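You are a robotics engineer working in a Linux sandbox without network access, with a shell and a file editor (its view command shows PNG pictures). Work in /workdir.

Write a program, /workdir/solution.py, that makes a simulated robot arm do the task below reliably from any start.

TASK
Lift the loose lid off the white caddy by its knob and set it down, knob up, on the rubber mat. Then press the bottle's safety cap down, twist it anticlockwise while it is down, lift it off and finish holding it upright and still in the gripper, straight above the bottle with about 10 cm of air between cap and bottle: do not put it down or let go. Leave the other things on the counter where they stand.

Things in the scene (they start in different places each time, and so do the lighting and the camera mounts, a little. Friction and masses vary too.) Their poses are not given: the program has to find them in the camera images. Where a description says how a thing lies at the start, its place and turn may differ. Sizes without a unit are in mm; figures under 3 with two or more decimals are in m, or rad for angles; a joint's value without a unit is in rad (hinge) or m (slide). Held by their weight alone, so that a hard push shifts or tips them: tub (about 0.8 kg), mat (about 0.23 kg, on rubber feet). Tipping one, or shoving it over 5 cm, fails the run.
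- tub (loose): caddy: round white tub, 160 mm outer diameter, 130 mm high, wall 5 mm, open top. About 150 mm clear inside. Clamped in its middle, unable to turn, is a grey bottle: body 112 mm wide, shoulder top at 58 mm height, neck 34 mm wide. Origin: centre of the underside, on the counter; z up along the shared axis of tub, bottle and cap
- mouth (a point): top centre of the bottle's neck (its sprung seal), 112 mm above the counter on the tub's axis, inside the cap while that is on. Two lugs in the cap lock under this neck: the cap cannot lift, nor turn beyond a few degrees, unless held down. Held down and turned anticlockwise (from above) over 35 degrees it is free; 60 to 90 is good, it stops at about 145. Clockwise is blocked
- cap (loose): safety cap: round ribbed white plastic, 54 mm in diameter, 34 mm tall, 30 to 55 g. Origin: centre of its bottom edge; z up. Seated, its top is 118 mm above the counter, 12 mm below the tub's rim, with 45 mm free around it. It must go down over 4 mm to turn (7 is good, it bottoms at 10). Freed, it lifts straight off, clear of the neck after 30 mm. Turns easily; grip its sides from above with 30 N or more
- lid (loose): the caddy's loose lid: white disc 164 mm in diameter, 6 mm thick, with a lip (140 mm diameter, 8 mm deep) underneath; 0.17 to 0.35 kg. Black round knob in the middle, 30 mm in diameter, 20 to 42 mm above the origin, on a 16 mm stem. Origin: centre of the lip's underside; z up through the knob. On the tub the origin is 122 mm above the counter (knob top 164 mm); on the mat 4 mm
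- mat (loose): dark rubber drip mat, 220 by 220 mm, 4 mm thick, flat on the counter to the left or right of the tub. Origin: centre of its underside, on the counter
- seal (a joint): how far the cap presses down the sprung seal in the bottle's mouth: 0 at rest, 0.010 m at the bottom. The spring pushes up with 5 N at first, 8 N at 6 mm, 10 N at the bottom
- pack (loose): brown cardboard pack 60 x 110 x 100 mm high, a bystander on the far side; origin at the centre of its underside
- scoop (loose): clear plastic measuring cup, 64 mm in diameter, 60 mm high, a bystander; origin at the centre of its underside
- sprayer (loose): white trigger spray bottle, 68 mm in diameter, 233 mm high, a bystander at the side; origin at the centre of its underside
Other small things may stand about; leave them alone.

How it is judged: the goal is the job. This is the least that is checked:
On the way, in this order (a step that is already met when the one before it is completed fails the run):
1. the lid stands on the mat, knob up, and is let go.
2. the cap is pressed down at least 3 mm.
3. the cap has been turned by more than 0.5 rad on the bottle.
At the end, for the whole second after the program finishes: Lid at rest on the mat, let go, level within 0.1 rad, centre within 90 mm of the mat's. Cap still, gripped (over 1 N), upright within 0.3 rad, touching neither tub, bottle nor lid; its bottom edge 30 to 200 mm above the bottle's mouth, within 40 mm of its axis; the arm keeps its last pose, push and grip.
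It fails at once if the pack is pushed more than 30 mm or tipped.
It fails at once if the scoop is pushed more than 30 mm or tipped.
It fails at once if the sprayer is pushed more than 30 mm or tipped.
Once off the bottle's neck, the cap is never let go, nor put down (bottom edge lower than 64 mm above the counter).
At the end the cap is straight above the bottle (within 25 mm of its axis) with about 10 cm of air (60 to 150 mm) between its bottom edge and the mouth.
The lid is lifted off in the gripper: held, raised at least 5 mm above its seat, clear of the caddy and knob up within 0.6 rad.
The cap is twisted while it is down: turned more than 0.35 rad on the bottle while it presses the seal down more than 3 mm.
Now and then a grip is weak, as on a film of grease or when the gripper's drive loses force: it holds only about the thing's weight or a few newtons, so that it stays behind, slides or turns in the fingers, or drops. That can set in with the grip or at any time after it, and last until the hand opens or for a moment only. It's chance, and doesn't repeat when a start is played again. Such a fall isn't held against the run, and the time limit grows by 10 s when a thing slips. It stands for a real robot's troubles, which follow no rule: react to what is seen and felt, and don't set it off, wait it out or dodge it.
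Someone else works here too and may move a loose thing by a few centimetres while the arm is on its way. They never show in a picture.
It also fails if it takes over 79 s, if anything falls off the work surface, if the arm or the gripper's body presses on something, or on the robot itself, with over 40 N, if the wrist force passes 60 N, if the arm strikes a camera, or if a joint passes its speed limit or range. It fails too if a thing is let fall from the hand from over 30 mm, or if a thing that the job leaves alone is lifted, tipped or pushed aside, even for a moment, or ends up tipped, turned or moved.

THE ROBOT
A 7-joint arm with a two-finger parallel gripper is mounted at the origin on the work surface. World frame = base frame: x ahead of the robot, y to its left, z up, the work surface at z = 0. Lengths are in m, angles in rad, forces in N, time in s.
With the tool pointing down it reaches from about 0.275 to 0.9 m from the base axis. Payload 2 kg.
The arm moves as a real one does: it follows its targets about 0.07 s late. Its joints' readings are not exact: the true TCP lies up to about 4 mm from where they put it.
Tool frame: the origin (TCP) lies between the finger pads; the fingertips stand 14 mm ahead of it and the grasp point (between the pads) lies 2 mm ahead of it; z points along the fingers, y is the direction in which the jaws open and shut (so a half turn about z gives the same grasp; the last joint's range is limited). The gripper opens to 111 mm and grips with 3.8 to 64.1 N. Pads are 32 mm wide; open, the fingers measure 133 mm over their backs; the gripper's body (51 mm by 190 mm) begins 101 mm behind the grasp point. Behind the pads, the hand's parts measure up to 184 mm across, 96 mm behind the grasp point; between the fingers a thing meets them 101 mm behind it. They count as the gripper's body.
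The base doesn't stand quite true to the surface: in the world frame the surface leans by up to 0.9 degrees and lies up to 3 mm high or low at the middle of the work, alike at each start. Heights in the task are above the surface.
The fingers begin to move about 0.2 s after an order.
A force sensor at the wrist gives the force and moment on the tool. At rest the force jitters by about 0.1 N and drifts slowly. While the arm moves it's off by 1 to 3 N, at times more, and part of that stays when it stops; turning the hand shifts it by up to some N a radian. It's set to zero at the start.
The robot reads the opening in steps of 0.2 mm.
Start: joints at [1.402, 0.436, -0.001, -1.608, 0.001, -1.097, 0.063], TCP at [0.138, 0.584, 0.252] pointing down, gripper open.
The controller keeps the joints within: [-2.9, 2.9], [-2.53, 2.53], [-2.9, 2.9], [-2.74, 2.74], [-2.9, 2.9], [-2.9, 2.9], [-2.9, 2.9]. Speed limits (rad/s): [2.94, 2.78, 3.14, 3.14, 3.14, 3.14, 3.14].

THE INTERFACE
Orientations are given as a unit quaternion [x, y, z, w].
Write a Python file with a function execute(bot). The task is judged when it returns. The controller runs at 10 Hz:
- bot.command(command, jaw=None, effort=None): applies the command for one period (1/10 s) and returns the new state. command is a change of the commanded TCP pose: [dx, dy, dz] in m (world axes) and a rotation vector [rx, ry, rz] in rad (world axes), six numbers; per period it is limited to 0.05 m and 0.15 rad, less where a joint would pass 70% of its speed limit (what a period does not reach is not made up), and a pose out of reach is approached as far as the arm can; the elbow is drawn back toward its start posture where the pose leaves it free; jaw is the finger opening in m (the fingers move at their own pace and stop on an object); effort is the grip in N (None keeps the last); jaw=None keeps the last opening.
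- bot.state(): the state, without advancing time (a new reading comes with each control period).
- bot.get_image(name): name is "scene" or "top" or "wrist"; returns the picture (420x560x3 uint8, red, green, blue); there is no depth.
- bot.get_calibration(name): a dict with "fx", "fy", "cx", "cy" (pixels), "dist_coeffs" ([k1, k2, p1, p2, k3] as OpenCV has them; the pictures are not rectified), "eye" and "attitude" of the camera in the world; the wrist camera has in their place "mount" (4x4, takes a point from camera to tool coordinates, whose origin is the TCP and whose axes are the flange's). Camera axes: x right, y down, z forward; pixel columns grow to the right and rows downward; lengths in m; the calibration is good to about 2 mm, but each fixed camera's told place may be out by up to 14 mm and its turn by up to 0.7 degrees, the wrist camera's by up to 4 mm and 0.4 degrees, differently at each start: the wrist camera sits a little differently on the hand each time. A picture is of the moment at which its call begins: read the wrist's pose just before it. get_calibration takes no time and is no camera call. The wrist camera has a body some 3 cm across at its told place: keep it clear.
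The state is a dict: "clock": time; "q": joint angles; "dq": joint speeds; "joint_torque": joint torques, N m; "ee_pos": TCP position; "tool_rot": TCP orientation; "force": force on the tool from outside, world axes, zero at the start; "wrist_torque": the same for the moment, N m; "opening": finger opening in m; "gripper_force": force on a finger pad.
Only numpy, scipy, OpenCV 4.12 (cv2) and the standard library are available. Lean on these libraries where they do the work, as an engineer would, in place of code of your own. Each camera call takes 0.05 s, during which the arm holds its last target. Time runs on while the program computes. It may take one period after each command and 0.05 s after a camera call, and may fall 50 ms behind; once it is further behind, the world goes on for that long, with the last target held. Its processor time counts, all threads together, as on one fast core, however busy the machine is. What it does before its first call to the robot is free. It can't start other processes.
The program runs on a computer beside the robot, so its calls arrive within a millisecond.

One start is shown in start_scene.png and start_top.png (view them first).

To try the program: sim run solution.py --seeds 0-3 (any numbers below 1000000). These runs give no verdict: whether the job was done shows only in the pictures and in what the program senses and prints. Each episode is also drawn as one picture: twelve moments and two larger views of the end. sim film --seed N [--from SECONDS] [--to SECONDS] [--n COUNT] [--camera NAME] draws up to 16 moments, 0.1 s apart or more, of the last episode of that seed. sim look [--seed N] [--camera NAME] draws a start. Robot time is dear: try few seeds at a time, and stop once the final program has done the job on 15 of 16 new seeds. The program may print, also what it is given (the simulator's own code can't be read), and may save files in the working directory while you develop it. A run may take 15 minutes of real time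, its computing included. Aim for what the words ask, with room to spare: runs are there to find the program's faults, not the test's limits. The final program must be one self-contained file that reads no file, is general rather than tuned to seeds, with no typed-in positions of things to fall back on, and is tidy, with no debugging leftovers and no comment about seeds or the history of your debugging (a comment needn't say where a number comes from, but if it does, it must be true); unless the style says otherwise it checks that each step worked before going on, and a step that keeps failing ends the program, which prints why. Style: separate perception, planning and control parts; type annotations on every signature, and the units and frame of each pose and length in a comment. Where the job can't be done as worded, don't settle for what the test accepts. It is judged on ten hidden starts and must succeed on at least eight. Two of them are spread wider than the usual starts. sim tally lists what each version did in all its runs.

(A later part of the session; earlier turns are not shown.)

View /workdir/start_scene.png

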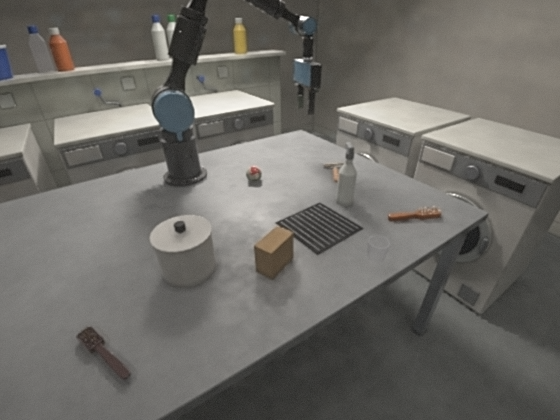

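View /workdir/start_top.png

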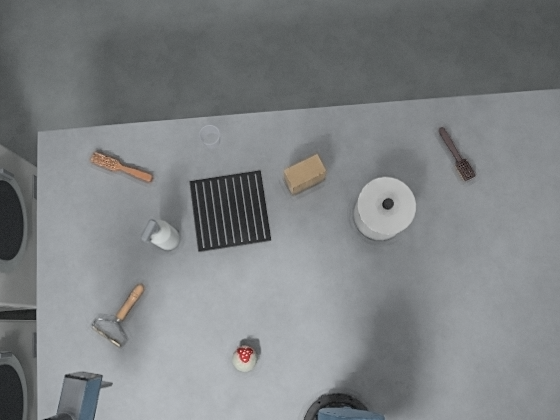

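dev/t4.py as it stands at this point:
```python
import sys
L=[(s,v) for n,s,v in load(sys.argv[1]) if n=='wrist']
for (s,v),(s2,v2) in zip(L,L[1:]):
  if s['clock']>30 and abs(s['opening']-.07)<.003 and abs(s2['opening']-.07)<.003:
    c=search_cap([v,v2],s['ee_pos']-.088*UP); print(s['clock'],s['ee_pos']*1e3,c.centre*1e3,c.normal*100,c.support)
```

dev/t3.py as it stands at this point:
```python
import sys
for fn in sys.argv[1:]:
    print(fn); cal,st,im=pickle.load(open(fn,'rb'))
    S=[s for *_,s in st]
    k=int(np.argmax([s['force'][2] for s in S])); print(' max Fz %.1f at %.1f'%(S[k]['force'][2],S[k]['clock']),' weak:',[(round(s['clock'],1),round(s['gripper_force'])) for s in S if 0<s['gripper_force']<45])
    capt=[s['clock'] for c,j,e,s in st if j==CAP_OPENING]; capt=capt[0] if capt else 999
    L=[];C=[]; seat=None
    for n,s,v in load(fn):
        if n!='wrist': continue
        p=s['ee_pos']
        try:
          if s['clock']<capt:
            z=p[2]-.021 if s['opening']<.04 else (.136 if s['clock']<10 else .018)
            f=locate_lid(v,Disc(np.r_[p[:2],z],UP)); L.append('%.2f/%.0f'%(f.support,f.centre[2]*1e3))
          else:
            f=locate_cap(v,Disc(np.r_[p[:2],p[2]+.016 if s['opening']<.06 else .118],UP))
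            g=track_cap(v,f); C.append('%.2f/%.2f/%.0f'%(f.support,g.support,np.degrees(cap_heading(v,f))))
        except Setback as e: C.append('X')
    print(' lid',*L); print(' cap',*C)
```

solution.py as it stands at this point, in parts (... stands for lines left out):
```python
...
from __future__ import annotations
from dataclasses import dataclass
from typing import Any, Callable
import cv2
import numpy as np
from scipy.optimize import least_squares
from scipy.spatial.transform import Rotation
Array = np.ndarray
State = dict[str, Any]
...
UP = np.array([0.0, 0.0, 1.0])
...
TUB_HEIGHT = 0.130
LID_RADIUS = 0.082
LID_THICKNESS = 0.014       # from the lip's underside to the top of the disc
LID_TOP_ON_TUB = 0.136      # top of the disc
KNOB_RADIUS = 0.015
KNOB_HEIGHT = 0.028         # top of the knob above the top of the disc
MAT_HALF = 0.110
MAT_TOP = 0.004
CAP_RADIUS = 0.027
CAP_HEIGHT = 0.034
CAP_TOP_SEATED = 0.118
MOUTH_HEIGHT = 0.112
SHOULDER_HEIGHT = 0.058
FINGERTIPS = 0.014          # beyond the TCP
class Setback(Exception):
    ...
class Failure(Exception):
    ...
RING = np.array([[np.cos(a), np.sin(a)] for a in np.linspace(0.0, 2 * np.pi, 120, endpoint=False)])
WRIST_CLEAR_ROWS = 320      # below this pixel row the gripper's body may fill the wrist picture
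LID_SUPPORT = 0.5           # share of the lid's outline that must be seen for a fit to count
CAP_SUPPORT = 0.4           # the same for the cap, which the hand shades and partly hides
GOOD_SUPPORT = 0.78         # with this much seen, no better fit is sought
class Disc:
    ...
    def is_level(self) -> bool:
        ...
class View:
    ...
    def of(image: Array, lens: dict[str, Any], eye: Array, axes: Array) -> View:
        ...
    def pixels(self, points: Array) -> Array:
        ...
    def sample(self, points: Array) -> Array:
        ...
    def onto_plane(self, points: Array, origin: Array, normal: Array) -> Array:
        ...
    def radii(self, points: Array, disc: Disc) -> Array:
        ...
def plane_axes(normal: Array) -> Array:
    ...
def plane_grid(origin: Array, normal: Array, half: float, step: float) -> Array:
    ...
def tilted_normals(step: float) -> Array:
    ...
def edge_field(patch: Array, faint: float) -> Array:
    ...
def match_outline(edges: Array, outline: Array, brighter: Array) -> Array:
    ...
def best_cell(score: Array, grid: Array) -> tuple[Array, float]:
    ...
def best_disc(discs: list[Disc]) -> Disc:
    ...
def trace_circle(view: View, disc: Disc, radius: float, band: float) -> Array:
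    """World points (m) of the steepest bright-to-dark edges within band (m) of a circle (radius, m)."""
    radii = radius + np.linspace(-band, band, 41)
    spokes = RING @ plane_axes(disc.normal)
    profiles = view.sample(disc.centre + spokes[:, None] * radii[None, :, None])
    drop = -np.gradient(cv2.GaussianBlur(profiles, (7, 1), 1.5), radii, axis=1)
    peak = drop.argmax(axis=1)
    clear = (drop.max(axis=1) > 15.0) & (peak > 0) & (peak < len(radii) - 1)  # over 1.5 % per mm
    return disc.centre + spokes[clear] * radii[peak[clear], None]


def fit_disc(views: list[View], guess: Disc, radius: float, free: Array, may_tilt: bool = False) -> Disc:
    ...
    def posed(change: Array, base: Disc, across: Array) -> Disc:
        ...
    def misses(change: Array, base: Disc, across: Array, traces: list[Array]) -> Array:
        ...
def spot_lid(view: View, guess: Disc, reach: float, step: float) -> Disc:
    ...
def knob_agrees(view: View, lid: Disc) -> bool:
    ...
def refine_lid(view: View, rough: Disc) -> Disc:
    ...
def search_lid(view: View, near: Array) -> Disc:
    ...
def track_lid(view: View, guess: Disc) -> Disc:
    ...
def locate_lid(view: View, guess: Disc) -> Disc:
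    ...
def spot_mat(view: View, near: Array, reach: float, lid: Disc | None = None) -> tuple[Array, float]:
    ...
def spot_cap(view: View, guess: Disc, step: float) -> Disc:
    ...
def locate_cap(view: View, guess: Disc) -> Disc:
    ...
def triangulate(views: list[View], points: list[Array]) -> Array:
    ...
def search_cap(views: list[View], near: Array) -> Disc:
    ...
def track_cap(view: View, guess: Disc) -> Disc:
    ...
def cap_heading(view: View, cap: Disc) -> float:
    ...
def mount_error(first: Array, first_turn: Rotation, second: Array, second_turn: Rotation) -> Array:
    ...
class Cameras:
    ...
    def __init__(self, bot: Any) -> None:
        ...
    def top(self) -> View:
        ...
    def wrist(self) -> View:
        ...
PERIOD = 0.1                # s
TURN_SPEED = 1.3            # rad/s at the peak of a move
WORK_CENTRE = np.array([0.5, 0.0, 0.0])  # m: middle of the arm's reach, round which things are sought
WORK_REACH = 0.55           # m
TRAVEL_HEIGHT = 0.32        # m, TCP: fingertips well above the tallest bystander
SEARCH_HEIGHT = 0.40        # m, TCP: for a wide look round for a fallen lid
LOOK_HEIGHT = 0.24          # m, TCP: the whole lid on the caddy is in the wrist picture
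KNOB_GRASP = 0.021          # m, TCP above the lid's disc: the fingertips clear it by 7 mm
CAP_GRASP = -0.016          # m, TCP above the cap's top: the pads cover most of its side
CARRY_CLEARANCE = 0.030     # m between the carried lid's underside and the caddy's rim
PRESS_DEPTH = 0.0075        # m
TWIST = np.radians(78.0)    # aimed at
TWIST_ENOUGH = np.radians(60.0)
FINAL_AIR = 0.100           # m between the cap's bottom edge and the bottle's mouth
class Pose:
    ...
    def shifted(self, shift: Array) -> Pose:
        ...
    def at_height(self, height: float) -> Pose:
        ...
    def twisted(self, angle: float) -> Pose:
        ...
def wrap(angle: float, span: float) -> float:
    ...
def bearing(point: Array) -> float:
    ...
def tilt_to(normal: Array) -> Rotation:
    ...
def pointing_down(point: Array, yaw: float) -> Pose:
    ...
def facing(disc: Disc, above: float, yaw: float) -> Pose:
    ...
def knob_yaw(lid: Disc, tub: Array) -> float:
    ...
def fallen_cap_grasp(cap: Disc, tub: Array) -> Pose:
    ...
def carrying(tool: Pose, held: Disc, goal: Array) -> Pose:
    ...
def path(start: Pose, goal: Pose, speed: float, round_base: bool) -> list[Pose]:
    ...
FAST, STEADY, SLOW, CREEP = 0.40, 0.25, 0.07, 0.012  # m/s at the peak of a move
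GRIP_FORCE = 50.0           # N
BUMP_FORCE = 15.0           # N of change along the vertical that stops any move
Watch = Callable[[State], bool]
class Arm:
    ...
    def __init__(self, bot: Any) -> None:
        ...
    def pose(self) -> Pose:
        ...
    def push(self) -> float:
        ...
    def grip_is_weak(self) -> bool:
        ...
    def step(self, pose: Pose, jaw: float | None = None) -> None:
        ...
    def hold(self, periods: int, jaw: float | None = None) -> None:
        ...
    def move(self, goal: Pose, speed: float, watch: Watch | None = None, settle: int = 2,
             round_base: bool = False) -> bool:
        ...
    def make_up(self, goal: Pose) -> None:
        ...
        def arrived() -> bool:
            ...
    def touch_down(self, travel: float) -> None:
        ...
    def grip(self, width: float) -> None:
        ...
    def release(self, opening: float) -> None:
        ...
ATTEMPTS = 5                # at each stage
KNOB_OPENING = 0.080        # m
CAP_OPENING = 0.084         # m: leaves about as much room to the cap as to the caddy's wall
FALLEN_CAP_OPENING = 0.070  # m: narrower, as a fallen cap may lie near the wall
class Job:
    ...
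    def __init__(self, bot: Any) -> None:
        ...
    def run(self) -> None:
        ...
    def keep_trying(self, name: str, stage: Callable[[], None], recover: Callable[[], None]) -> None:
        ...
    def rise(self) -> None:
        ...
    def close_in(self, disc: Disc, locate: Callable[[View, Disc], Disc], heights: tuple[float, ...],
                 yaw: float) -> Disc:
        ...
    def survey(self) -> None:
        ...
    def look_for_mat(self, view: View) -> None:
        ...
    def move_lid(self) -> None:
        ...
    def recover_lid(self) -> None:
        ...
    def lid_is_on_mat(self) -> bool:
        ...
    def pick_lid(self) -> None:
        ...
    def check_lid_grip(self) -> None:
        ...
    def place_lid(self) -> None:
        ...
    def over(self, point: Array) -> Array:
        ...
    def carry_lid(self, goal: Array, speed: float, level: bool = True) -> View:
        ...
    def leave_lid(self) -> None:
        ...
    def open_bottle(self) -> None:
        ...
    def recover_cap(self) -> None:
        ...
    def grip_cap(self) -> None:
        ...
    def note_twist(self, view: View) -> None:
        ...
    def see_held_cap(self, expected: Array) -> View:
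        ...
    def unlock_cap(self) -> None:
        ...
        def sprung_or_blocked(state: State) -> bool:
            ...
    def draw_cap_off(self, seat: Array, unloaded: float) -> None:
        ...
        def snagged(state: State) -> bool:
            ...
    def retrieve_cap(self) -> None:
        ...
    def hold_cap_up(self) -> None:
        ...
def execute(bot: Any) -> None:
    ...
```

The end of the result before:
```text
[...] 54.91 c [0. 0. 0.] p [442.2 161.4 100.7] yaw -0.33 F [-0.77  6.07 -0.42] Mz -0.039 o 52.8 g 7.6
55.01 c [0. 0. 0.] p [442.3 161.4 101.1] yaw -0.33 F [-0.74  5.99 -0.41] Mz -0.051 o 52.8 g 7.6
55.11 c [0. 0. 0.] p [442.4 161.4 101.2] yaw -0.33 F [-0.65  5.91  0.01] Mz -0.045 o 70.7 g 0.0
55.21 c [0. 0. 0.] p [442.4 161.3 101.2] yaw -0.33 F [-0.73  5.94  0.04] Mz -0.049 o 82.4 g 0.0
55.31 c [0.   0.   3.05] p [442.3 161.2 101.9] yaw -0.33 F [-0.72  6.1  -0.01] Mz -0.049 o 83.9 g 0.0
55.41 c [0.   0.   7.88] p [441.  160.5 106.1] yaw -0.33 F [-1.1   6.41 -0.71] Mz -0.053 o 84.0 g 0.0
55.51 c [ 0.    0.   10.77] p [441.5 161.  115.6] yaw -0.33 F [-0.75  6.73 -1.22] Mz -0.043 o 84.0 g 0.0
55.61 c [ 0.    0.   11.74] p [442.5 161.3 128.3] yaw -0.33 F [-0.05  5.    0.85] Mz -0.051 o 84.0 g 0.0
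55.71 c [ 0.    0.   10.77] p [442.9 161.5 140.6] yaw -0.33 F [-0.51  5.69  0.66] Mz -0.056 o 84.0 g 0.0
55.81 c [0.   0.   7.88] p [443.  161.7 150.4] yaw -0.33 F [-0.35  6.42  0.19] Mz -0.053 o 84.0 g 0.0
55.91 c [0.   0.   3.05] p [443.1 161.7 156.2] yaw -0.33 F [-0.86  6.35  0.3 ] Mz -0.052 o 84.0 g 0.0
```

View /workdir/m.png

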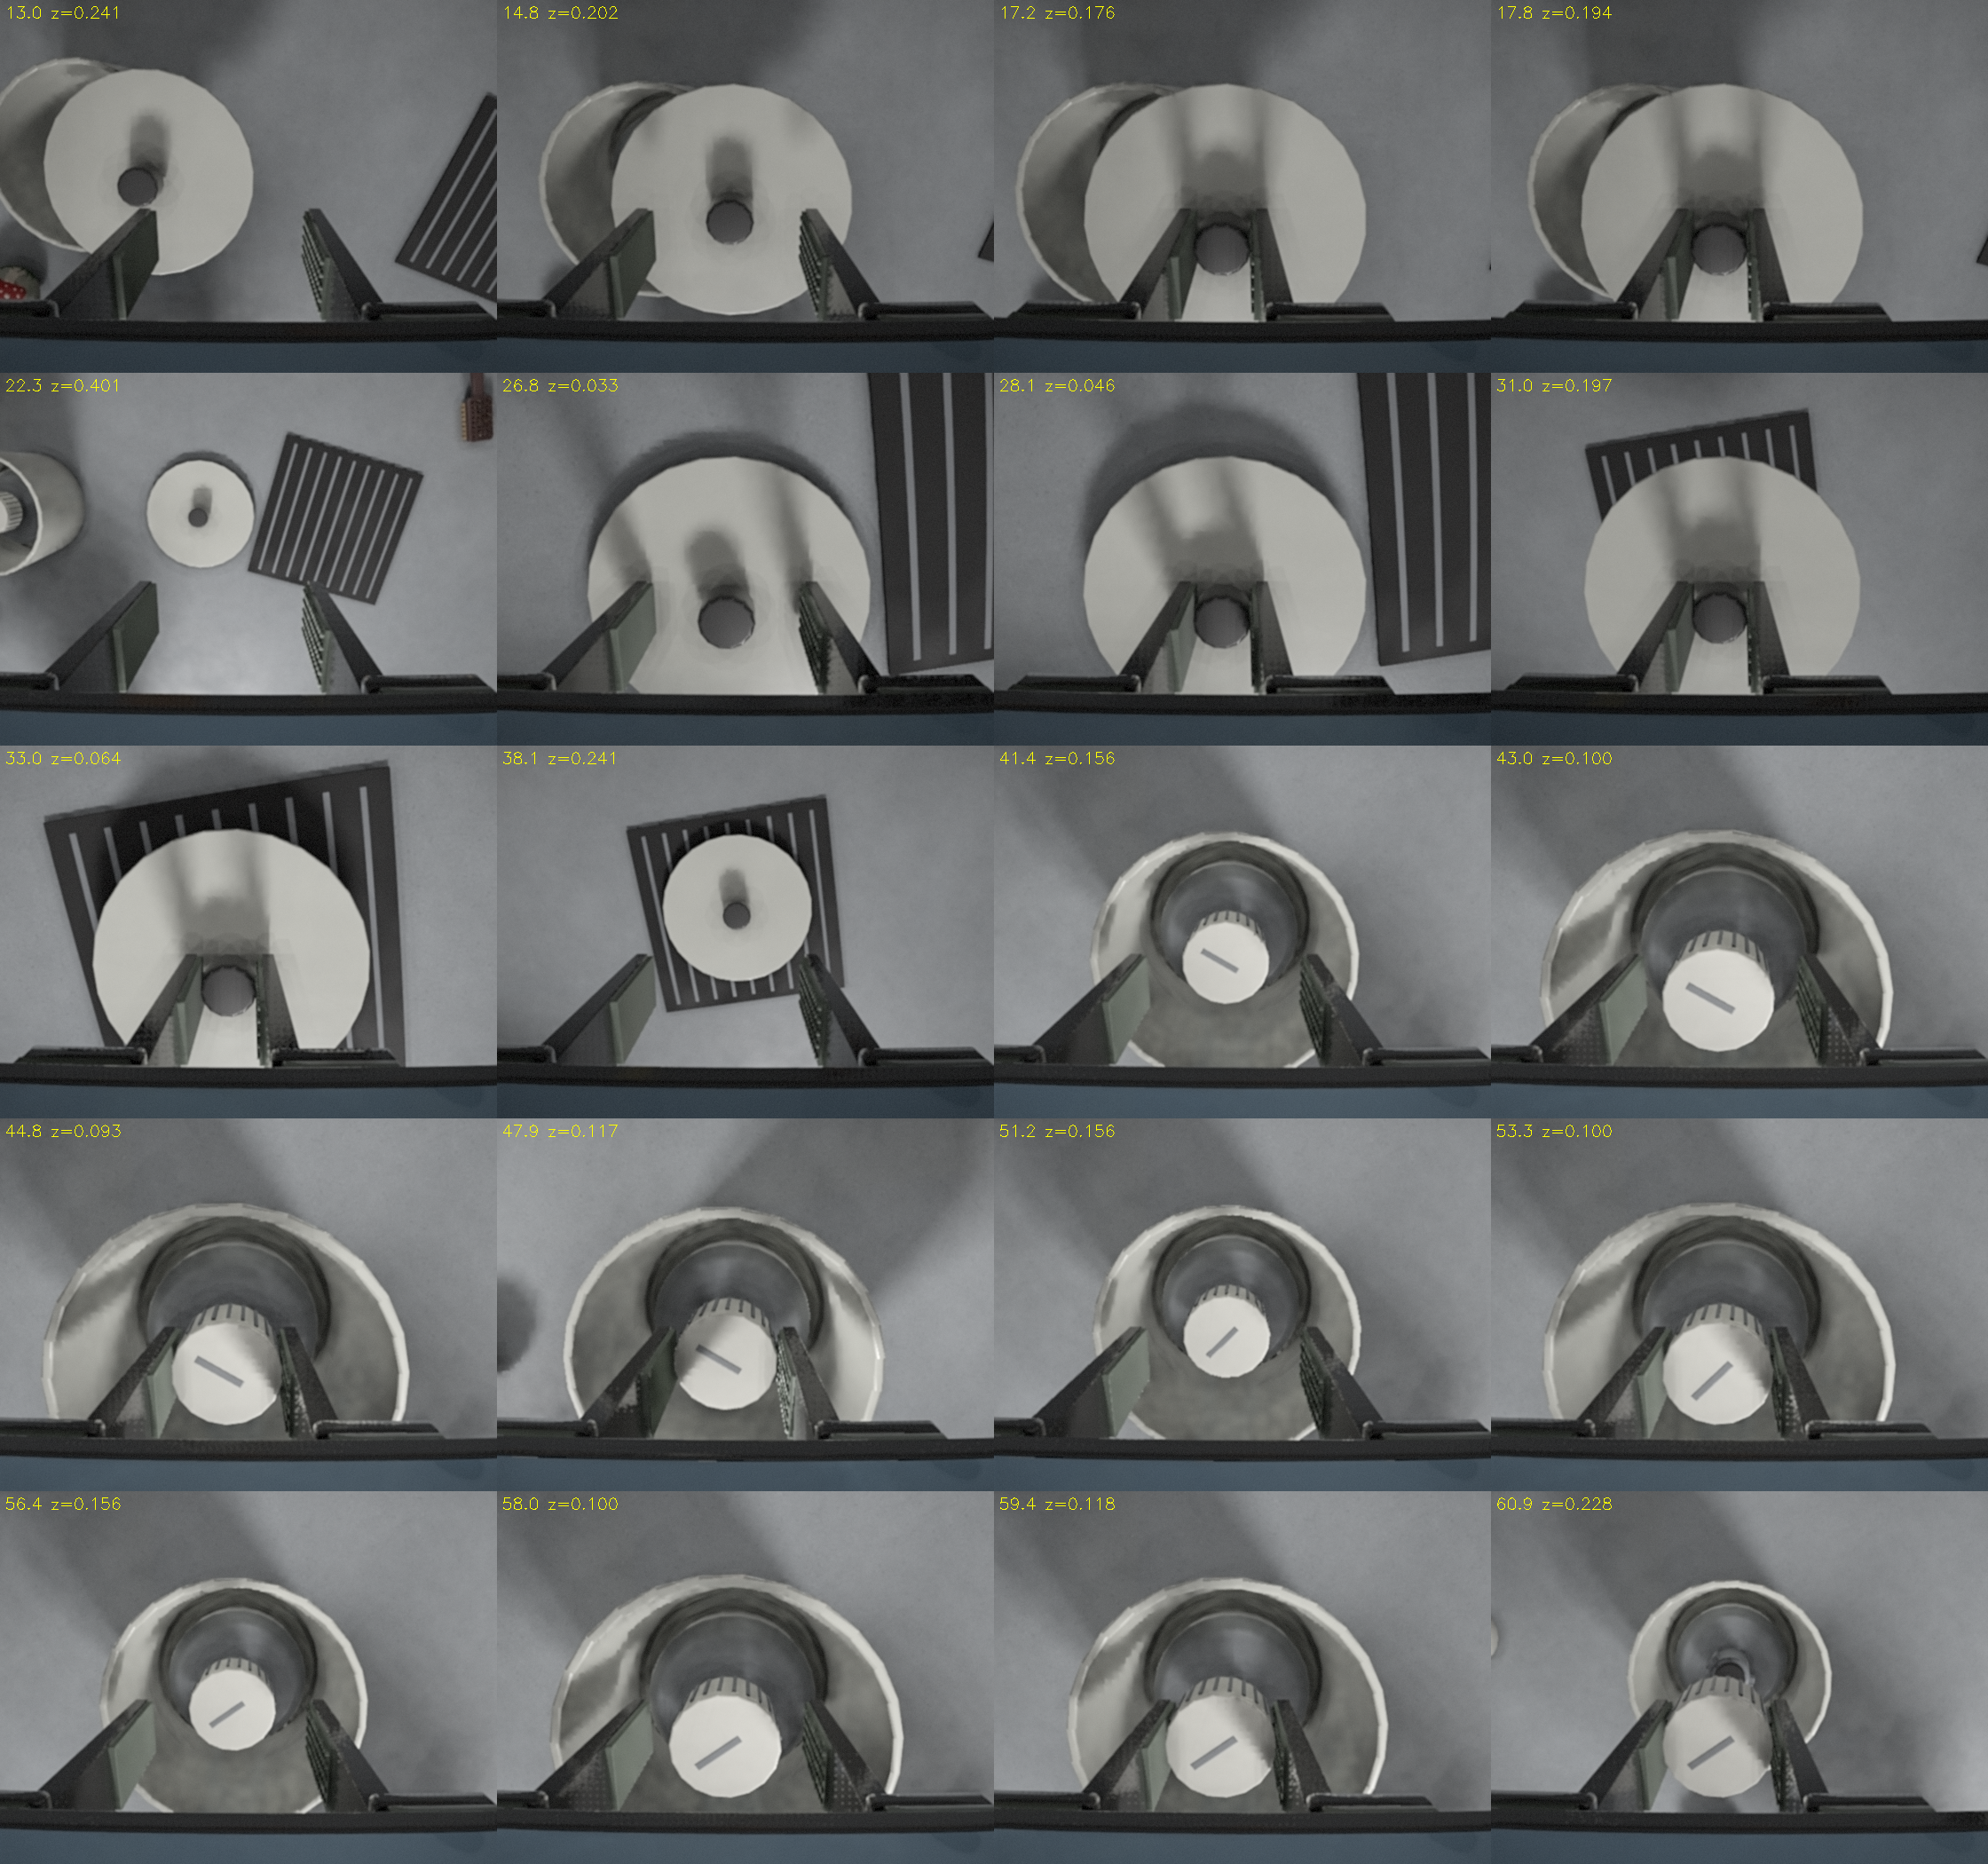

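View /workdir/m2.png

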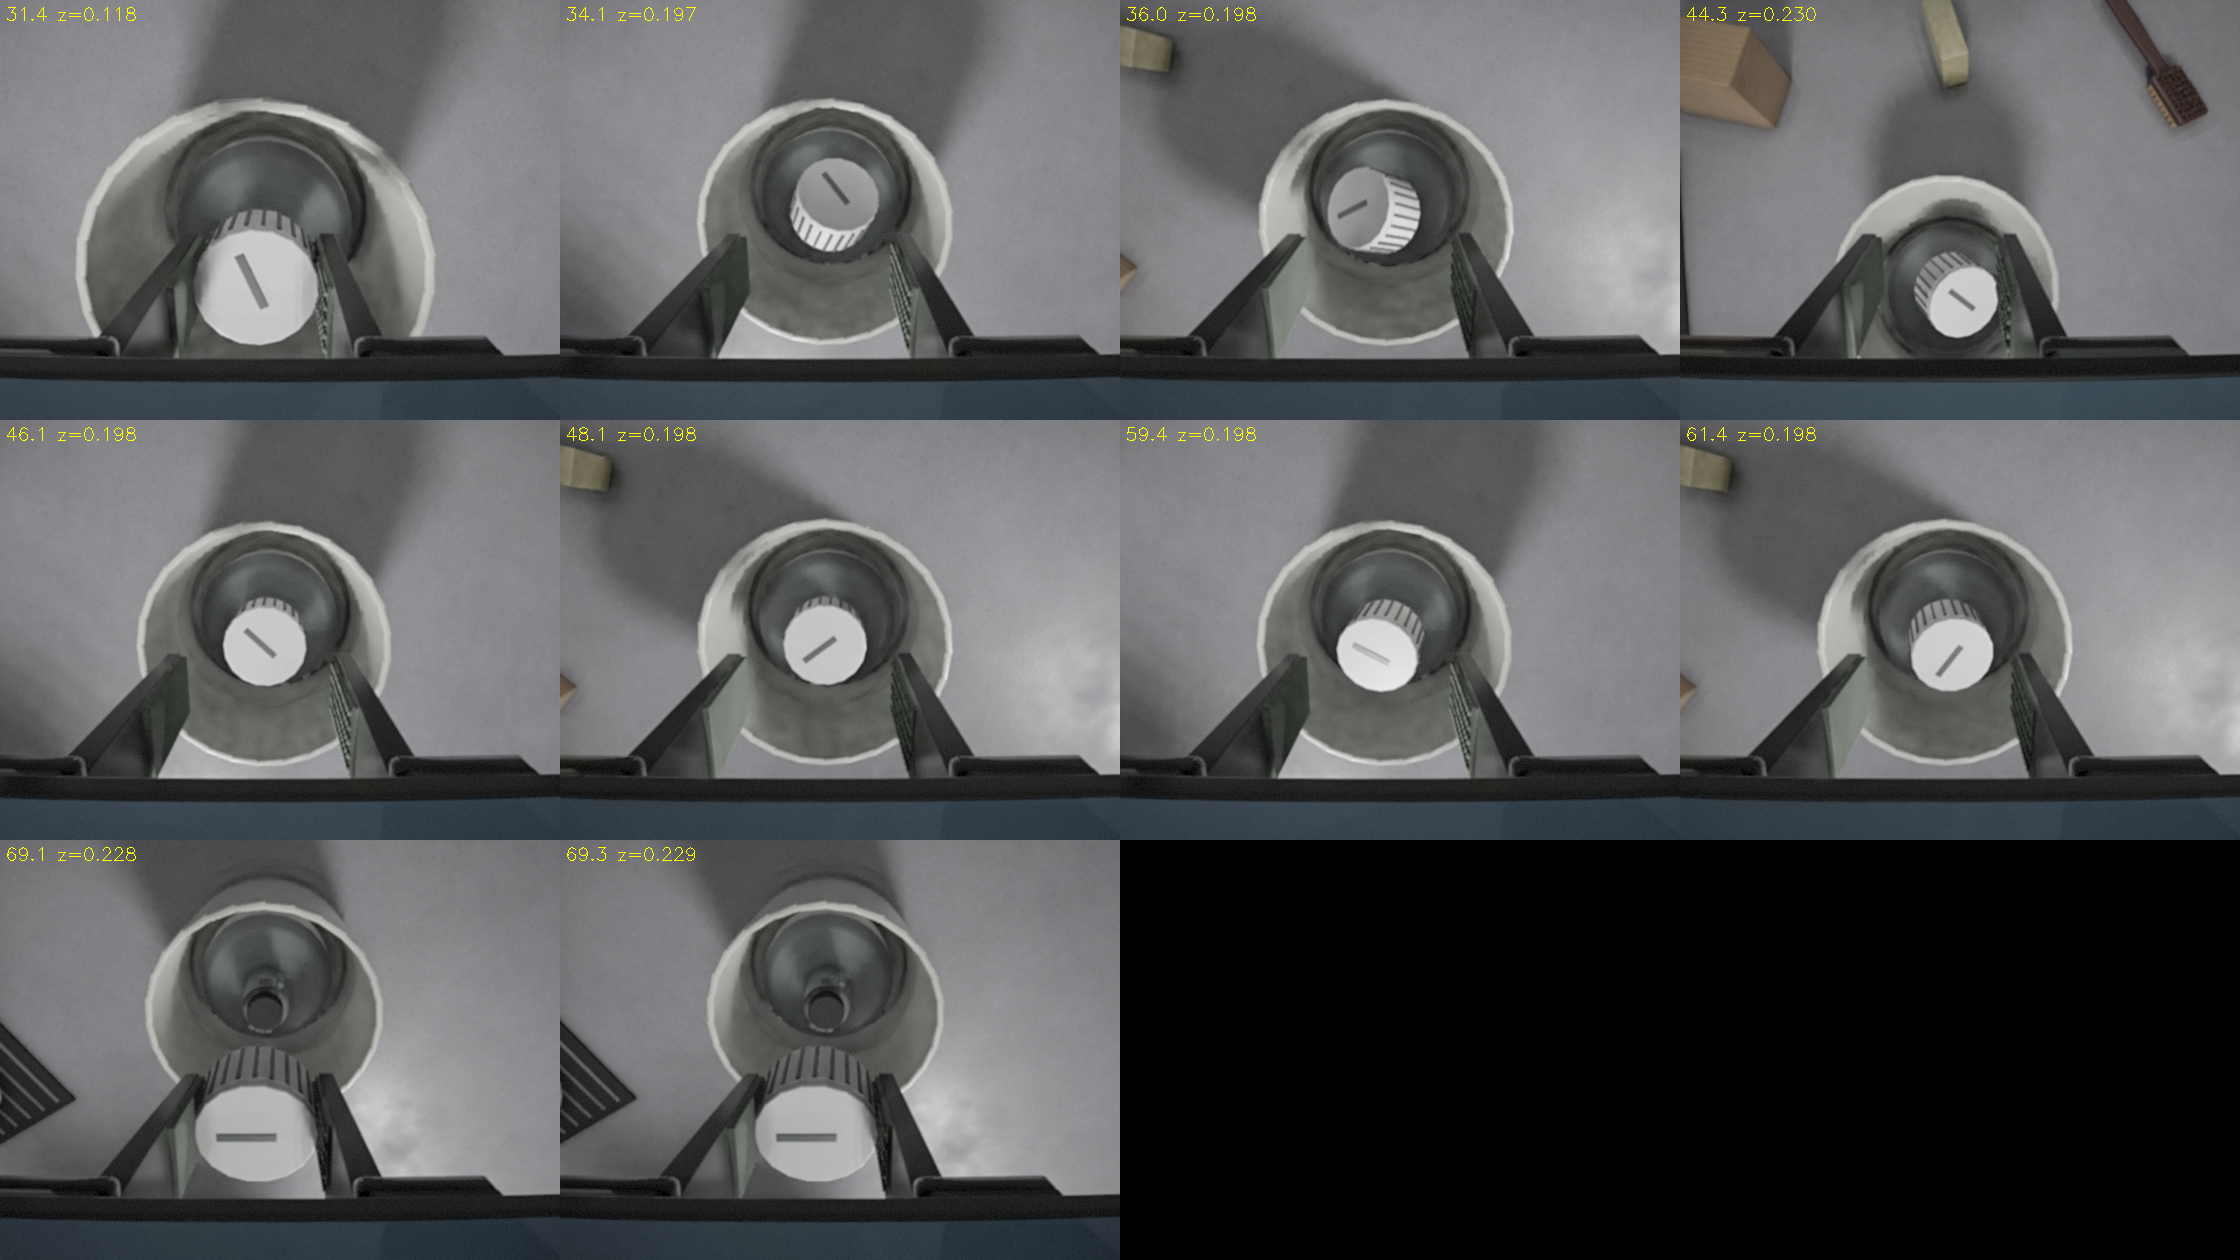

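```bash
cd /workdir; python3 - <<'E'
s=open('solution.py').read()
s=s.replace('''    peak = drop.argmax(axis=1)
''','''    drop = np.maximum(drop, -0.4 * drop)
    peak = drop.argmax(axis=1)
''')
open('/tmp/s2.py','w').write(s)
E
cat /tmp/s2.py dev/ld.py dev/t4.py > /tmp/t4.py; python3 /tmp/t4.py log_270306.pk; cat /tmp/s2.py dev/ld.py dev/t3.py > /tmp/t3.py; python3 /tmp/t3.py log_275387.pk log_293692.pk log_305798.pk log_278085.pk;  cat /tmp/s2.py dev/ld.py dev/t2.py > /tmp/t.py; python3 /tmp/t.py
```

```bash
cd /workdir; sed -n '395,930p' solution.py
```

```text
shift [0.9 0.7 0. ]
34.075 [ 524.4 -211.6  197.3] [ 545.2 -213.7  114.6] [51.1 -4.1 85.9] 0.6583333333333333
46.1333 [ 525.9 -211.5  198.2] [ 525.5 -211.7  116.9] [ 0.5 -3.3 99.9] 0.8666666666666667
48.0833 [ 525.3 -211.4  198.5] [ 525.6 -212.2  119.2] [  0.8   1.8 100. ] 0.5625
59.4167 [ 525.5 -211.4  198. ] [ 517.6 -208.2  117.9] [-23.3  10.   96.7] 0.8833333333333333
log_275387.pk
 max Fz 9.5 at 18.7  weak: []
shift [1.7 2.5 0. ]
 lid 0.82/135 1.00/134 0.91/134 0.78/133 0.79/147 0.78/172 0.80/172 0.83/76 0.80/28 0.97/22
 cap 0.94/0.94/62 0.77/0.78/62 0.75/0.75/62 0.81/0.81/62 0.78/0.78/62 0.75/0.75/-40 0.74/0.76/-40 0.78/0.77/-40 0.77/0.79/-40
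log_293692.pk
 max Fz 14.8 at 16.9  weak: [(28.4, 28), (28.5, 3)]
shift [ 2.7 -1.3  0. ]
 lid 0.99/134 0.97/134 0.89/134 0.78/134 0.79/147 0.84/173 0.82/172 0.80/76 0.85/28 0.99/21
 cap 0.93/0.89/-56 0.80/0.80/-56 0.76/0.77/-56 0.76/0.73/-56 0.73/0.74/-56 0.72/0.72/22 0.72/0.73/22 0.63/0.60/17 0.62/0.62/17
log_305798.pk
 max Fz 8.5 at 26.8  weak: []
shift [-0.   0.2  0. ]
 lid 0.99/135 0.99/135 0.88/135 0.77/135 0.85/148 0.85/173 0.80/172 0.84/77 0.80/29 0.94/23
 cap 0.87/0.85/12 0.82/0.83/12 0.80/0.81/12 0.75/0.77/12 0.73/0.75/12 0.77/0.81/90 0.82/0.82/90 0.82/0.83/90 0.85/0.82/90
log_278085.pk
 max Fz 16.8 at 17.8  weak: []
shift [-0.4 -0.3  0. ]
 lid 0.94/131 0.95/131 0.78/131 0.77/131 0.82/144 0.78/170 0.78/168 0.82/73 0.79/25 0.99/16
 cap 0.94/0.94/-57 0.84/0.84/-57 0.83/0.82/-57 0.82/0.84/-57 0.82/0.84/-57 0.73/0.72/22 0.74/0.74/21 0.58/0.57/21 0.60/0.59/21
shift [-236.3  -58.3    0. ]
4.0 [  0.2   0.  100. ] [ 0.   0.  98.3] 0
5.3 [ 0.1  0.  97.5] [ 0.   0.  97.5] 0
7.7 [ 0.1  0.  95.8] [ 0.   0.  94.2] 0
10.0 [ 0.1  0.  95. ] [ 0.   0.  93.3] 0
12.4 [ 0.3  0.  90. ] [ 0.1  0.  86.7] 0
13.7 [ 1.5  0.  81.7] [ 0.   0.  72.5] 0
15.1 [ 0.1  0.  85. ] [ 0.   0.  82.5] 0
16.4 [ 1.5  0.  83.3] [ 1.3  0.  78.3] 0
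18.9 [14.5  0.  87.5] [14.1  0.  85.8] 30
20.8 [ 0.4  0.  84.2] [ 0.   0.  80.8] 0
24.7 [ 1.1  0.  80. ] [ 0.1  0.  74.2] 0
26.5 [  0.2   0.  100. ] [ 0.   0.  97.5] 0
```

```text
SEARCH_HEIGHT = 0.40        # m, TCP: for a wide look round for a fallen lid
LOOK_HEIGHT = 0.24          # m, TCP: the whole lid on the caddy is in the wrist picture
KNOB_GRASP = 0.021          # m, TCP above the lid's disc: the fingertips clear it by 7 mm
CAP_GRASP = -0.016          # m, TCP above the cap's top: the pads cover most of its side
CARRY_CLEARANCE = 0.030     # m between the carried lid's underside and the caddy's rim
PRESS_DEPTH = 0.0075        # m
TWIST = np.radians(78.0)    # aimed at
TWIST_ENOUGH = np.radians(60.0)
FINAL_AIR = 0.100           # m between the cap's bottom edge and the bottle's mouth


@dataclass(frozen=True)
class Pose:
    """A pose of the tool."""
    point: Array            # m, the TCP in the world
    turn: Rotation          # tool to world

    def shifted(self, shift: Array) -> Pose:
        """The same attitude, moved by shift (m, world)."""
        return Pose(self.point + shift, self.turn)

    def at_height(self, height: float) -> Pose:
        """The pose straight above or below, with the TCP at world z = height (m)."""
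        return self.shifted((height - self.point[2]) * UP)

    def twisted(self, angle: float) -> Pose:
        """Turned about the vertical through the TCP by angle (rad, anticlockwise from above)."""
        return Pose(self.point, Rotation.from_rotvec(angle * UP) * self.turn)


def wrap(angle: float, span: float) -> float:
    """The angle (rad) brought into -span/2 to span/2 by whole spans (rad)."""
    return (angle + span / 2) % span - span / 2


def bearing(point: Array) -> float:
    """Direction (rad about world z) of a world point or vector."""
    return float(np.arctan2(point[1], point[0]))


def tilt_to(normal: Array) -> Rotation:
    """The least rotation that takes the vertical to normal (world)."""
    return Rotation.align_vectors(normal, UP)[0]


def pointing_down(point: Array, yaw: float) -> Pose:
    """Tool straight down with the TCP at point (m, world), its x axis and camera toward yaw (rad)."""
    return Pose(point, Rotation.from_euler("xz", [np.pi, yaw]))


def facing(disc: Disc, above: float, yaw: float) -> Pose:
    """Tool square to a disc, on its axis, with the TCP above (m) its face; yaw (rad) as if level."""
    level = pointing_down(disc.centre + above * disc.normal, yaw)
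    return Pose(level.point, tilt_to(disc.normal) * level.turn)


def knob_yaw(lid: Disc, tub: Array) -> float:
    """Yaw (rad) for taking the lid: camera outward, unless the caddy (m, world) is in the hand's way."""
    outward, from_tub = bearing(lid.centre), lid.centre - tub
    if lid.centre[2] < TUB_HEIGHT and np.linalg.norm(from_tub[:2]) < 0.22:
        return outward + wrap(bearing(from_tub) - outward, np.pi)
    return outward


def fallen_cap_grasp(cap: Disc, tub: Array) -> Pose:
    """Tool pose, pointing down, for a cap lying anyhow in the caddy (tub: m, world, its underside's centre).

    The jaws close across the direction in which the cap leans or lies off centre.
    """
    middle = cap.centre + CAP_GRASP * cap.normal
    offset = (middle - tub)[:2]
    along = bearing(cap.normal if np.linalg.norm(cap.normal[:2]) > 0.15 else offset)
    yaw = bearing(tub) + wrap(along - bearing(tub), np.pi)
    inward = offset * min(1.0, 0.038 / np.linalg.norm(offset))  # keeps the fingers off the wall
    height = max(middle[2], tub[2] + SHOULDER_HEIGHT + FINGERTIPS + 0.006)
    return pointing_down(np.append(tub[:2] + inward, height), yaw)


def carrying(tool: Pose, held: Disc, goal: Array) -> Pose:
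    """The tool pose that puts a disc, held as it is with the tool at tool, level at goal (m, world)."""
    levelling = tilt_to(held.normal).inv()
    return Pose(goal + levelling.apply(tool.point - held.centre), levelling * tool.turn)


def path(start: Pose, goal: Pose, speed: float, round_base: bool) -> list[Pose]:
    """One pose per period, easing in and out, at most at speed (m/s); straight or on an arc round the base."""
    rotation = (goal.turn * start.turn.inv()).as_rotvec()
    distance = float(np.linalg.norm(goal.point - start.point))
    duration = max(1.5 * distance / speed, 1.5 * np.linalg.norm(rotation) / TURN_SPEED,
                   np.sqrt(6 * distance / 0.8), 0.2)  # the third keeps the acceleration under 0.8 m/s^2
    ticks = np.linspace(0.0, 1.0, int(np.ceil(duration / PERIOD)) + 1)[1:]
    sweep = bearing(goal.point) - bearing(start.point) if round_base else 0.0
    unswept = Rotation.from_rotvec(-sweep * UP).apply(goal.point)
    return [Pose(Rotation.from_rotvec(s * sweep * UP).apply(start.point + s * (unswept - start.point)),
                 Rotation.from_rotvec(s * rotation) * start.turn)
            for s in ticks ** 2 * (3 - 2 * ticks)]


# ======================================================================================
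# Control: moving the arm and the fingers while watching what they feel
# ======================================================================================

FAST, STEADY, SLOW, CREEP = 0.40, 0.25, 0.07, 0.012  # m/s at the peak of a move
GRIP_FORCE = 50.0           # N
BUMP_FORCE = 15.0           # N of change along the vertical that stops any move
Watch = Callable[[State], bool]


class Arm:
    """The arm and the gripper."""

    def __init__(self, bot: Any) -> None:
        self.bot = bot
        self.state: State = bot.state()
        self.target = self.pose         # the commanded pose
        self.held_width = 0.0           # m: the opening at which a thing was gripped, 0 if none is

    @property
    def pose(self) -> Pose:
        """The measured pose of the tool."""
        return Pose(np.array(self.state["ee_pos"]), Rotation.from_quat(self.state["tool_rot"]))

    @property
    def push(self) -> float:
        """Upward force on the tool, N, including the sensor's offset."""
        return float(self.state["force"][2])

    @property
    def grip_is_weak(self) -> bool:
        """Whether the fingers squeeze much less than they are told to."""
        return bool(self.state["gripper_force"] < 0.4 * GRIP_FORCE)

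    def step(self, pose: Pose, jaw: float | None = None) -> None:
        """Command a pose (and an opening, m) for one period; a gripped thing's loss is a Setback."""
        change = np.concatenate([pose.point - self.target.point,
                                 (pose.turn * self.target.turn.inv()).as_rotvec()])
        self.state = self.bot.command(change, jaw=jaw, effort=GRIP_FORCE)
        self.target = pose
        if self.state["opening"] < self.held_width - 0.008:
            self.held_width = 0.0
            raise Setback("it slipped out of the fingers")

    def hold(self, periods: int, jaw: float | None = None) -> None:
        """Keep the commanded pose for some periods; jaw is an opening, m."""
        for _ in range(periods):
            self.step(self.target, jaw)

    def move(self, goal: Pose, speed: float, watch: Watch | None = None, settle: int = 2,
             round_base: bool = False) -> bool:
        """Go to goal at speed (m/s) and rest for settle periods. False if watch stopped it on the way."""
        push, behind = self.push, self.target
        for pose in path(self.target, goal, speed, round_base):
            previous = self.target
            self.step(pose)
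            if abs(self.push - push) > BUMP_FORCE:
                self.step(behind)
                raise Setback("the hand met something")
            if watch is not None and watch(self.state):
                return False
            behind = previous
        self.hold(settle)
        if settle >= 2:
            self.make_up(goal)
        return True

    def make_up(self, goal: Pose) -> None:
        """Go the rest of the way to goal if the controller cut the last move short."""
        def arrived() -> bool:
            return bool(np.linalg.norm(self.pose.point - goal.point) < 0.005
                        and (self.pose.turn * goal.turn.inv()).magnitude() < 0.03)

        if arrived():
            return
        self.hold(3)
        self.target = self.pose
        self.move(goal, SLOW, settle=0)
        self.hold(3)
        if not arrived():
            self.target = self.pose
            raise Setback("the arm cannot reach the pose")

    def touch_down(self, travel: float) -> None:
        """Creep down, by at most travel (m), until the tool or what it holds is borne from below."""
        free = self.push
        for _ in range(round(travel / 0.0008)):
            self.step(self.target.shifted(-0.0008 * UP))
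            if self.push - free > 4.0:
                self.hold(1)
                if self.push - free > 3.0:
                    return
        raise Setback("nothing was felt below")

    def grip(self, width: float) -> None:
        """Close on a thing of that width (m) and check that it is between the pads."""
        self.hold(3, jaw=0.0)
        for _ in range(10):
            before = self.state["opening"]
            self.hold(1)
            if abs(self.state["opening"] - before) < 0.0005:
                break
        if abs(self.state["opening"] - width) > 0.006:
            raise Setback(f"the fingers closed to {1000 * self.state['opening']:.0f} mm")
        self.held_width = self.state["opening"]

    def release(self, opening: float) -> None:
        """Open the fingers to opening (m) and wait for them."""
        self.held_width = 0.0
        self.hold(1, jaw=opening)
        for _ in range(10):
            if abs(self.state["opening"] - opening) < 0.004:
                break
            self.hold(1)


# ======================================================================================
# The task
# ======================================================================================

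ATTEMPTS = 5                # at each stage
KNOB_OPENING = 0.080        # m
CAP_OPENING = 0.084         # m: leaves about as much room to the cap as to the caddy's wall
FALLEN_CAP_OPENING = 0.070  # m: narrower, as a fallen cap may lie near the wall


class Job:
    """The stages of the task, each checked and tried again when it goes wrong."""

    def __init__(self, bot: Any) -> None:
        self.arm = Arm(bot)
        self.cameras = Cameras(bot)
        self.lid = Disc(np.zeros(3), UP)    # where the lid was last seen or carried to
        self.cap = Disc(np.zeros(3), UP)    # the same for the cap
        self.tub = np.zeros(3)              # m, world: centre of the caddy's underside
        self.mat = np.zeros(3)              # m, world: centre of the mat's top
        self.twisted = 0.0                  # rad: how far the cap has been turned on the bottle
        self.heading: float | None = None   # rad about world z: the cap's mark when last seen
        self.cap_was_off = False

    def run(self) -> None:
        """Do the whole task."""
        self.keep_trying("finding the caddy", self.survey, self.rise)
        self.keep_trying("moving the lid", self.move_lid, self.recover_lid)
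        self.keep_trying("opening the bottle", self.open_bottle, self.recover_cap)
        air = self.cap.centre[2] - CAP_HEIGHT - self.tub[2] - MOUTH_HEIGHT
        print(f"Done: cap turned {np.degrees(self.twisted):.0f} degrees, held {1000 * air:.0f} mm above the mouth")

    def keep_trying(self, name: str, stage: Callable[[], None], recover: Callable[[], None]) -> None:
        """Run a stage until it works, recovering before each new attempt."""
        for attempt in range(ATTEMPTS):
            try:
                if attempt:
                    recover()
                stage()
                return
            except Setback as setback:
                print(f"{self.arm.state['clock']:.1f} s, {name}: {setback}")
        raise Failure(f"{name} went wrong {ATTEMPTS} times")

    def rise(self) -> None:
        """Go straight up to where the hand can travel freely."""
        self.arm.move(self.arm.target.at_height(TRAVEL_HEIGHT), FAST, settle=0)

    def close_in(self, disc: Disc, locate: Callable[[View, Disc], Disc], heights: tuple[float, ...],
                 yaw: float) -> Disc:
        """Come down on a disc by the TCP heights (m) above it, looking at each and following if it moved."""
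        for height in heights:
            for _ in range(4):
                self.arm.move(facing(disc, height, yaw), STEADY if height == heights[0] else SLOW)
                aimed, disc = disc, locate(self.cameras.wrist(), disc)
                if np.linalg.norm(disc.centre - aimed.centre) < (0.002 if height == heights[-1] else 0.005):
                    break
            else:
                raise Setback("the target does not stay in place")
        return disc

    # ---- Finding things ----

    def survey(self) -> None:
        """Find the lid and the mat from above, then the lid exactly from two sides with the wrist camera."""
        view = self.cameras.top()
        rough = spot_lid(view, Disc(WORK_CENTRE + LID_TOP_ON_TUB * UP, UP), WORK_REACH, 0.003)
        self.mat, mat_score = spot_mat(view, WORK_CENTRE + MAT_TOP * UP, WORK_REACH)
        if rough.support < 0.15 or mat_score < 0.4:
            raise Setback("the lid or the mat is not in the top picture")

        yaw = bearing(rough.centre)
        hover = pointing_down(rough.centre, yaw + np.pi / 2)
        self.rise()
        self.arm.move(hover.at_height(TRAVEL_HEIGHT), FAST, settle=0, round_base=True)
        self.arm.move(hover.at_height(LOOK_HEIGHT), FAST)
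        self.lid = locate_lid(self.cameras.wrist(), rough)
        for side in (0.0, np.pi / 2, 0.0):
            before, turn_before = self.lid, self.arm.pose.turn
            self.arm.move(pointing_down(before.centre, yaw + side).at_height(LOOK_HEIGHT), STEADY)
            self.lid = locate_lid(self.cameras.wrist(), before)
            shift = mount_error(before.centre, turn_before, self.lid.centre, self.arm.pose.turn)
            if np.linalg.norm(shift) < 0.009:  # any more, and it is the caddy that has moved
                self.cameras.mount_shift += shift
                self.lid = Disc(self.lid.centre + self.arm.pose.turn.apply(shift), self.lid.normal)
                self.tub = self.lid.centre - LID_TOP_ON_TUB * UP
                self.mat[2] = self.tub[2] + MAT_TOP
                return
        raise Setback("the two sightings of the lid do not agree")

    def look_for_mat(self, view: View) -> None:
        """Bring the mat's place up to date from a wrist picture taken above it."""
        centre, score = spot_mat(view, self.mat, 0.09, self.lid)
        if score > 0.2:
            self.mat = centre

    # ---- The lid ----

    def move_lid(self) -> None:
        """Take the lid from wherever it lies and stand it on the mat."""
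        if not self.arm.held_width:
            if self.lid_is_on_mat():
                return
            self.pick_lid()
        self.place_lid()
        self.leave_lid()
        if not self.lid_is_on_mat():
            raise Setback("the lid is not lying well on the mat")

    def recover_lid(self) -> None:
        """Raise the lid again if it is still held; otherwise withdraw and see where it lies."""
        if self.arm.held_width:
            self.carry_lid(self.over(self.lid.centre), SLOW)
        else:
            self.leave_lid()

    def lid_is_on_mat(self) -> bool:
        """Whether the lid, as last seen, lies flat with all of it over the mat."""
        offset = self.lid.centre - self.mat - LID_THICKNESS * UP
        return bool(self.lid.is_level and abs(offset[2]) < 0.02
                    and np.linalg.norm(offset[:2]) < MAT_HALF - LID_RADIUS)

    def pick_lid(self) -> None:
        """Grip the knob and raise the lid above the caddy's rim."""
        yaw = knob_yaw(self.lid, self.tub)
        self.arm.hold(1, jaw=KNOB_OPENING)
        self.arm.move(pointing_down(self.lid.centre, yaw).at_height(self.arm.target.point[2]), STEADY, settle=0)
        self.lid = self.close_in(self.lid, locate_lid, (KNOB_GRASP + 0.04, KNOB_GRASP), yaw)
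        if self.lid.is_level and abs(self.lid.centre[2] - self.tub[2] - LID_TOP_ON_TUB) < 0.004:
            self.tub = self.lid.centre - LID_TOP_ON_TUB * UP
        self.arm.grip(2 * KNOB_RADIUS)
        self.carry_lid(self.lid.centre + 0.012 * UP, SLOW, level=False)
        self.check_lid_grip()
        self.carry_lid(self.over(self.lid.centre), STEADY, level=False)
        self.check_lid_grip()

    def check_lid_grip(self) -> None:
        """Put the lid back where it was just raised from, if the grip is weak or has slid off the knob."""
        in_fingers = (self.lid.centre - self.arm.pose.point) @ self.lid.normal + KNOB_HEIGHT + FINGERTIPS
        if self.arm.grip_is_weak or in_fingers < 0.012:
            self.arm.touch_down(TUB_HEIGHT + CARRY_CLEARANCE + 0.02)
            self.arm.release(KNOB_OPENING)
            raise Setback("the grip on the knob does not hold")

    def place_lid(self) -> None:
        """Carry the lid over the mat, looking again on the way down, and lower it until it is borne."""
        self.carry_lid(self.over(self.mat), STEADY)
        for gap in (0.06, 0.024):
            self.look_for_mat(self.carry_lid(self.mat + (LID_THICKNESS + gap) * UP, STEADY))
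        goal = np.append(self.mat[:2], self.lid.centre[2])
        if np.linalg.norm(goal - self.lid.centre) > 0.008:
            self.carry_lid(goal, SLOW)
        self.arm.touch_down(0.045)

    def over(self, point: Array) -> Array:
        """Where (m, world) the top of the lid's disc is carried when above a world point (m)."""
        return np.append(point[:2], self.tub[2] + TUB_HEIGHT + CARRY_CLEARANCE + LID_THICKNESS)

    def carry_lid(self, goal: Array, speed: float, level: bool = True) -> View:
        """Move the held lid's centre to goal (m, world) at speed (m/s), then see how it hangs."""
        if level:
            self.arm.move(carrying(self.arm.target, self.lid, goal), speed)
        else:
            self.arm.move(self.arm.target.shifted(goal - self.lid.centre), speed)
        self.lid = Disc(goal, UP if level else self.lid.normal)
        view = self.cameras.wrist()
        seen = track_lid(view, self.lid)
        if seen.support >= LID_SUPPORT and np.linalg.norm(seen.centre - goal) < 0.03:
            self.lid = seen
        return view

    def leave_lid(self) -> None:
        """Open the hand, withdraw, and see where the lid lies."""
        self.arm.release(KNOB_OPENING)
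        tool = self.arm.target
        expected = Disc(tool.point - KNOB_GRASP * UP, UP)
        if tool.turn.apply(UP)[2] > -0.99:
            self.arm.move(tool.shifted(tool.turn.apply(-0.04 * UP)), STEADY, settle=0)
        above = pointing_down(self.arm.target.point, bearing(tool.turn.apply([1.0, 0.0, 0.0])))
        self.arm.move(above.at_height(LOOK_HEIGHT), FAST)
        view = self.cameras.wrist()
        self.lid = track_lid(view, expected)
        if self.lid.support < GOOD_SUPPORT:
            self.arm.move(above.at_height(SEARCH_HEIGHT), FAST)
            view = self.cameras.wrist()
            self.lid = locate_lid(view, expected)
        if np.linalg.norm((self.lid.centre - self.mat)[:2]) < MAT_HALF:
            self.look_for_mat(view)

    # ---- The cap ----

    def open_bottle(self) -> None:
        """Get the cap off the bottle, or back if it has fallen, and hold it up above the bottle."""
        if not self.cap_was_off:
            self.grip_cap()
            unloaded, seat = self.arm.push, self.cap.centre
            if self.twisted < TWIST_ENOUGH:
                self.unlock_cap()
            self.draw_cap_off(seat, unloaded)
        elif not self.arm.held_width:
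            self.retrieve_cap()
        self.hold_cap_up()

    def recover_cap(self) -> None:
        """Open the hand and withdraw to above the caddy, unless it holds the freed cap."""
        if not (self.cap_was_off and self.arm.held_width):
            self.arm.release(FALLEN_CAP_OPENING if self.cap_was_off else CAP_OPENING)
            clear = self.tub[2] + CAP_TOP_SEATED + 0.04
            self.arm.move(self.arm.target.at_height(max(clear, self.arm.target.point[2])), STEADY, settle=0)

    def grip_cap(self) -> None:
        """Reach into the caddy and grip the seated cap by its sides."""
        cap = Disc(self.tub + CAP_TOP_SEATED * UP, UP)
        yaw = bearing(self.tub) - TWIST / 2
        self.arm.hold(1, jaw=CAP_OPENING)
        if np.linalg.norm((self.arm.target.point - self.tub)[:2]) > 0.02:
            self.arm.move(pointing_down(self.tub, yaw).at_height(LOOK_HEIGHT), FAST)
            cap = locate_cap(self.cameras.wrist(), cap)
        cap = self.close_in(cap, locate_cap, (0.04, CAP_GRASP), yaw)
        self.tub[:2] = cap.centre[:2]
        self.arm.grip(2 * CAP_RADIUS)
        view = self.cameras.wrist()
        self.cap = locate_cap(view, cap)
        self.note_twist(view)

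    def note_twist(self, view: View) -> None:
        """Add the turn that the cap's mark has made since it was last seen."""
        heading = cap_heading(view, self.cap)
        if self.heading is not None:
            self.twisted += wrap(heading - self.heading - TWIST / 2, np.pi) + TWIST / 2
        self.heading = heading

    def see_held_cap(self, expected: Array) -> View:
        """Take a picture and find the cap's top in it, above or below where it is expected (m, world)."""
        view = self.cameras.wrist()
        seen = track_cap(view, Disc(expected, UP))
        self.cap = seen if seen.support >= CAP_SUPPORT else Disc(expected, UP)
        return view

    def unlock_cap(self) -> None:
        """Press the gripped cap down on the seal and twist it anticlockwise while it is down."""
        unloaded, seat = self.arm.push, self.cap.centre
        self.arm.move(self.arm.target.shifted(-PRESS_DEPTH * UP), CREEP)
        self.see_held_cap(seat - PRESS_DEPTH * UP)
        pressed, torque = self.arm.push, self.arm.state["wrist_torque"][2]
        if pressed - unloaded < 4.0 or seat[2] - self.cap.centre[2] < 0.005:
            raise Setback("the cap did not go down")

        def sprung_or_blocked(state: State) -> bool:
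            return state["force"][2] < pressed - 4.0 or abs(state["wrist_torque"][2] - torque) > 0.3

        if not self.arm.move(self.arm.target.twisted(TWIST - self.twisted), SLOW, sprung_or_blocked):
            self.arm.hold(2)
        self.note_twist(self.see_held_cap(self.cap.centre))
        if self.twisted < TWIST_ENOUGH:
            raise Setback(f"the cap has turned only {np.degrees(self.twisted):.0f} degrees")

    def draw_cap_off(self, seat: Array, unloaded: float) -> None:
        """Ease the cap half way up the neck and check that it is free and well held.

        seat (m, world) is the seated cap's top; unloaded (N) is the push read before pressing.
        """
        def snagged(state: State) -> bool:
            return state["force"][2] < unloaded - 5.0

        seated = self.arm.target.shifted((seat[2] - self.cap.centre[2]) * UP)
        for rise, speed in ((0.004, 2 * CREEP), (0.016, SLOW)):
            if not self.arm.move(seated.shifted(rise * UP), speed, snagged, settle=1):
                self.arm.move(seated, SLOW)
                self.twisted = min(self.twisted, TWIST / 2)
                raise Setback("the cap is still locked")
        self.see_held_cap(seat + rise * UP)
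        if self.arm.grip_is_weak or self.cap.centre[2] - seat[2] < rise - 0.005:
            self.arm.move(self.arm.target.shifted(min(0.0, seat[2] + 0.002 - self.cap.centre[2]) * UP), SLOW)
            raise Setback("the grip on the cap does not hold")
        self.cap_was_off = True

    def retrieve_cap(self) -> None:
        """Find the fallen cap in the caddy, grip it, and raise it clear of the rim."""
        views = []
        for side in (0.7, -0.7):
            self.arm.move(pointing_down(self.tub + 0.2 * UP, bearing(self.tub) + side), STEADY)
            views.append(self.cameras.wrist())
        cap = search_cap(views, self.tub + MOUTH_HEIGHT * UP)
        grasp = fallen_cap_grasp(cap, self.tub)
        self.arm.move(grasp.at_height(self.tub[2] + TUB_HEIGHT + 0.04), STEADY)
        self.arm.move(grasp, SLOW / 2)
        self.arm.grip(2 * CAP_RADIUS)
        for shift, speed in ((0.008 * (cap.normal + UP), SLOW / 2), (0.07 * UP, SLOW)):
            self.cap = cap = Disc(cap.centre + shift, cap.normal)
            self.arm.move(self.arm.target.shifted(shift), speed, settle=0)

    def hold_cap_up(self) -> None:
        """Bring the cap upright to its final place and see that it rests in the fingers.

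        While it slides it is kept just above the mouth, so that it would drop back on the neck.
        """
        air = FINAL_AIR
        for _ in range(20):
            goal = self.tub + (MOUTH_HEIGHT + air + CAP_HEIGHT) * UP
            if np.linalg.norm(goal - self.cap.centre) > 0.008:
                self.arm.move(carrying(self.arm.target, self.cap, goal), STEADY)
                self.see_held_cap(goal)
            before = self.cap
            self.arm.hold(2)
            self.see_held_cap(before.centre)
            slid = min(before.support, self.cap.support) > 0.0 and before.centre[2] - self.cap.centre[2] > 0.0015
            firm = not slid and self.arm.state["gripper_force"] > 1.5
            if firm and air == FINAL_AIR and np.linalg.norm(goal - self.cap.centre) <= 0.008:
                return
            air = FINAL_AIR if firm else 0.012
        raise Failure("the cap does not come to rest in the fingers")


def execute(bot: Any) -> None:
    """Entry point: do the task, or print why it could not be done."""
    try:
        Job(bot).run()
    except Failure as failure:
        print(f"Stopped: {failure}")
```

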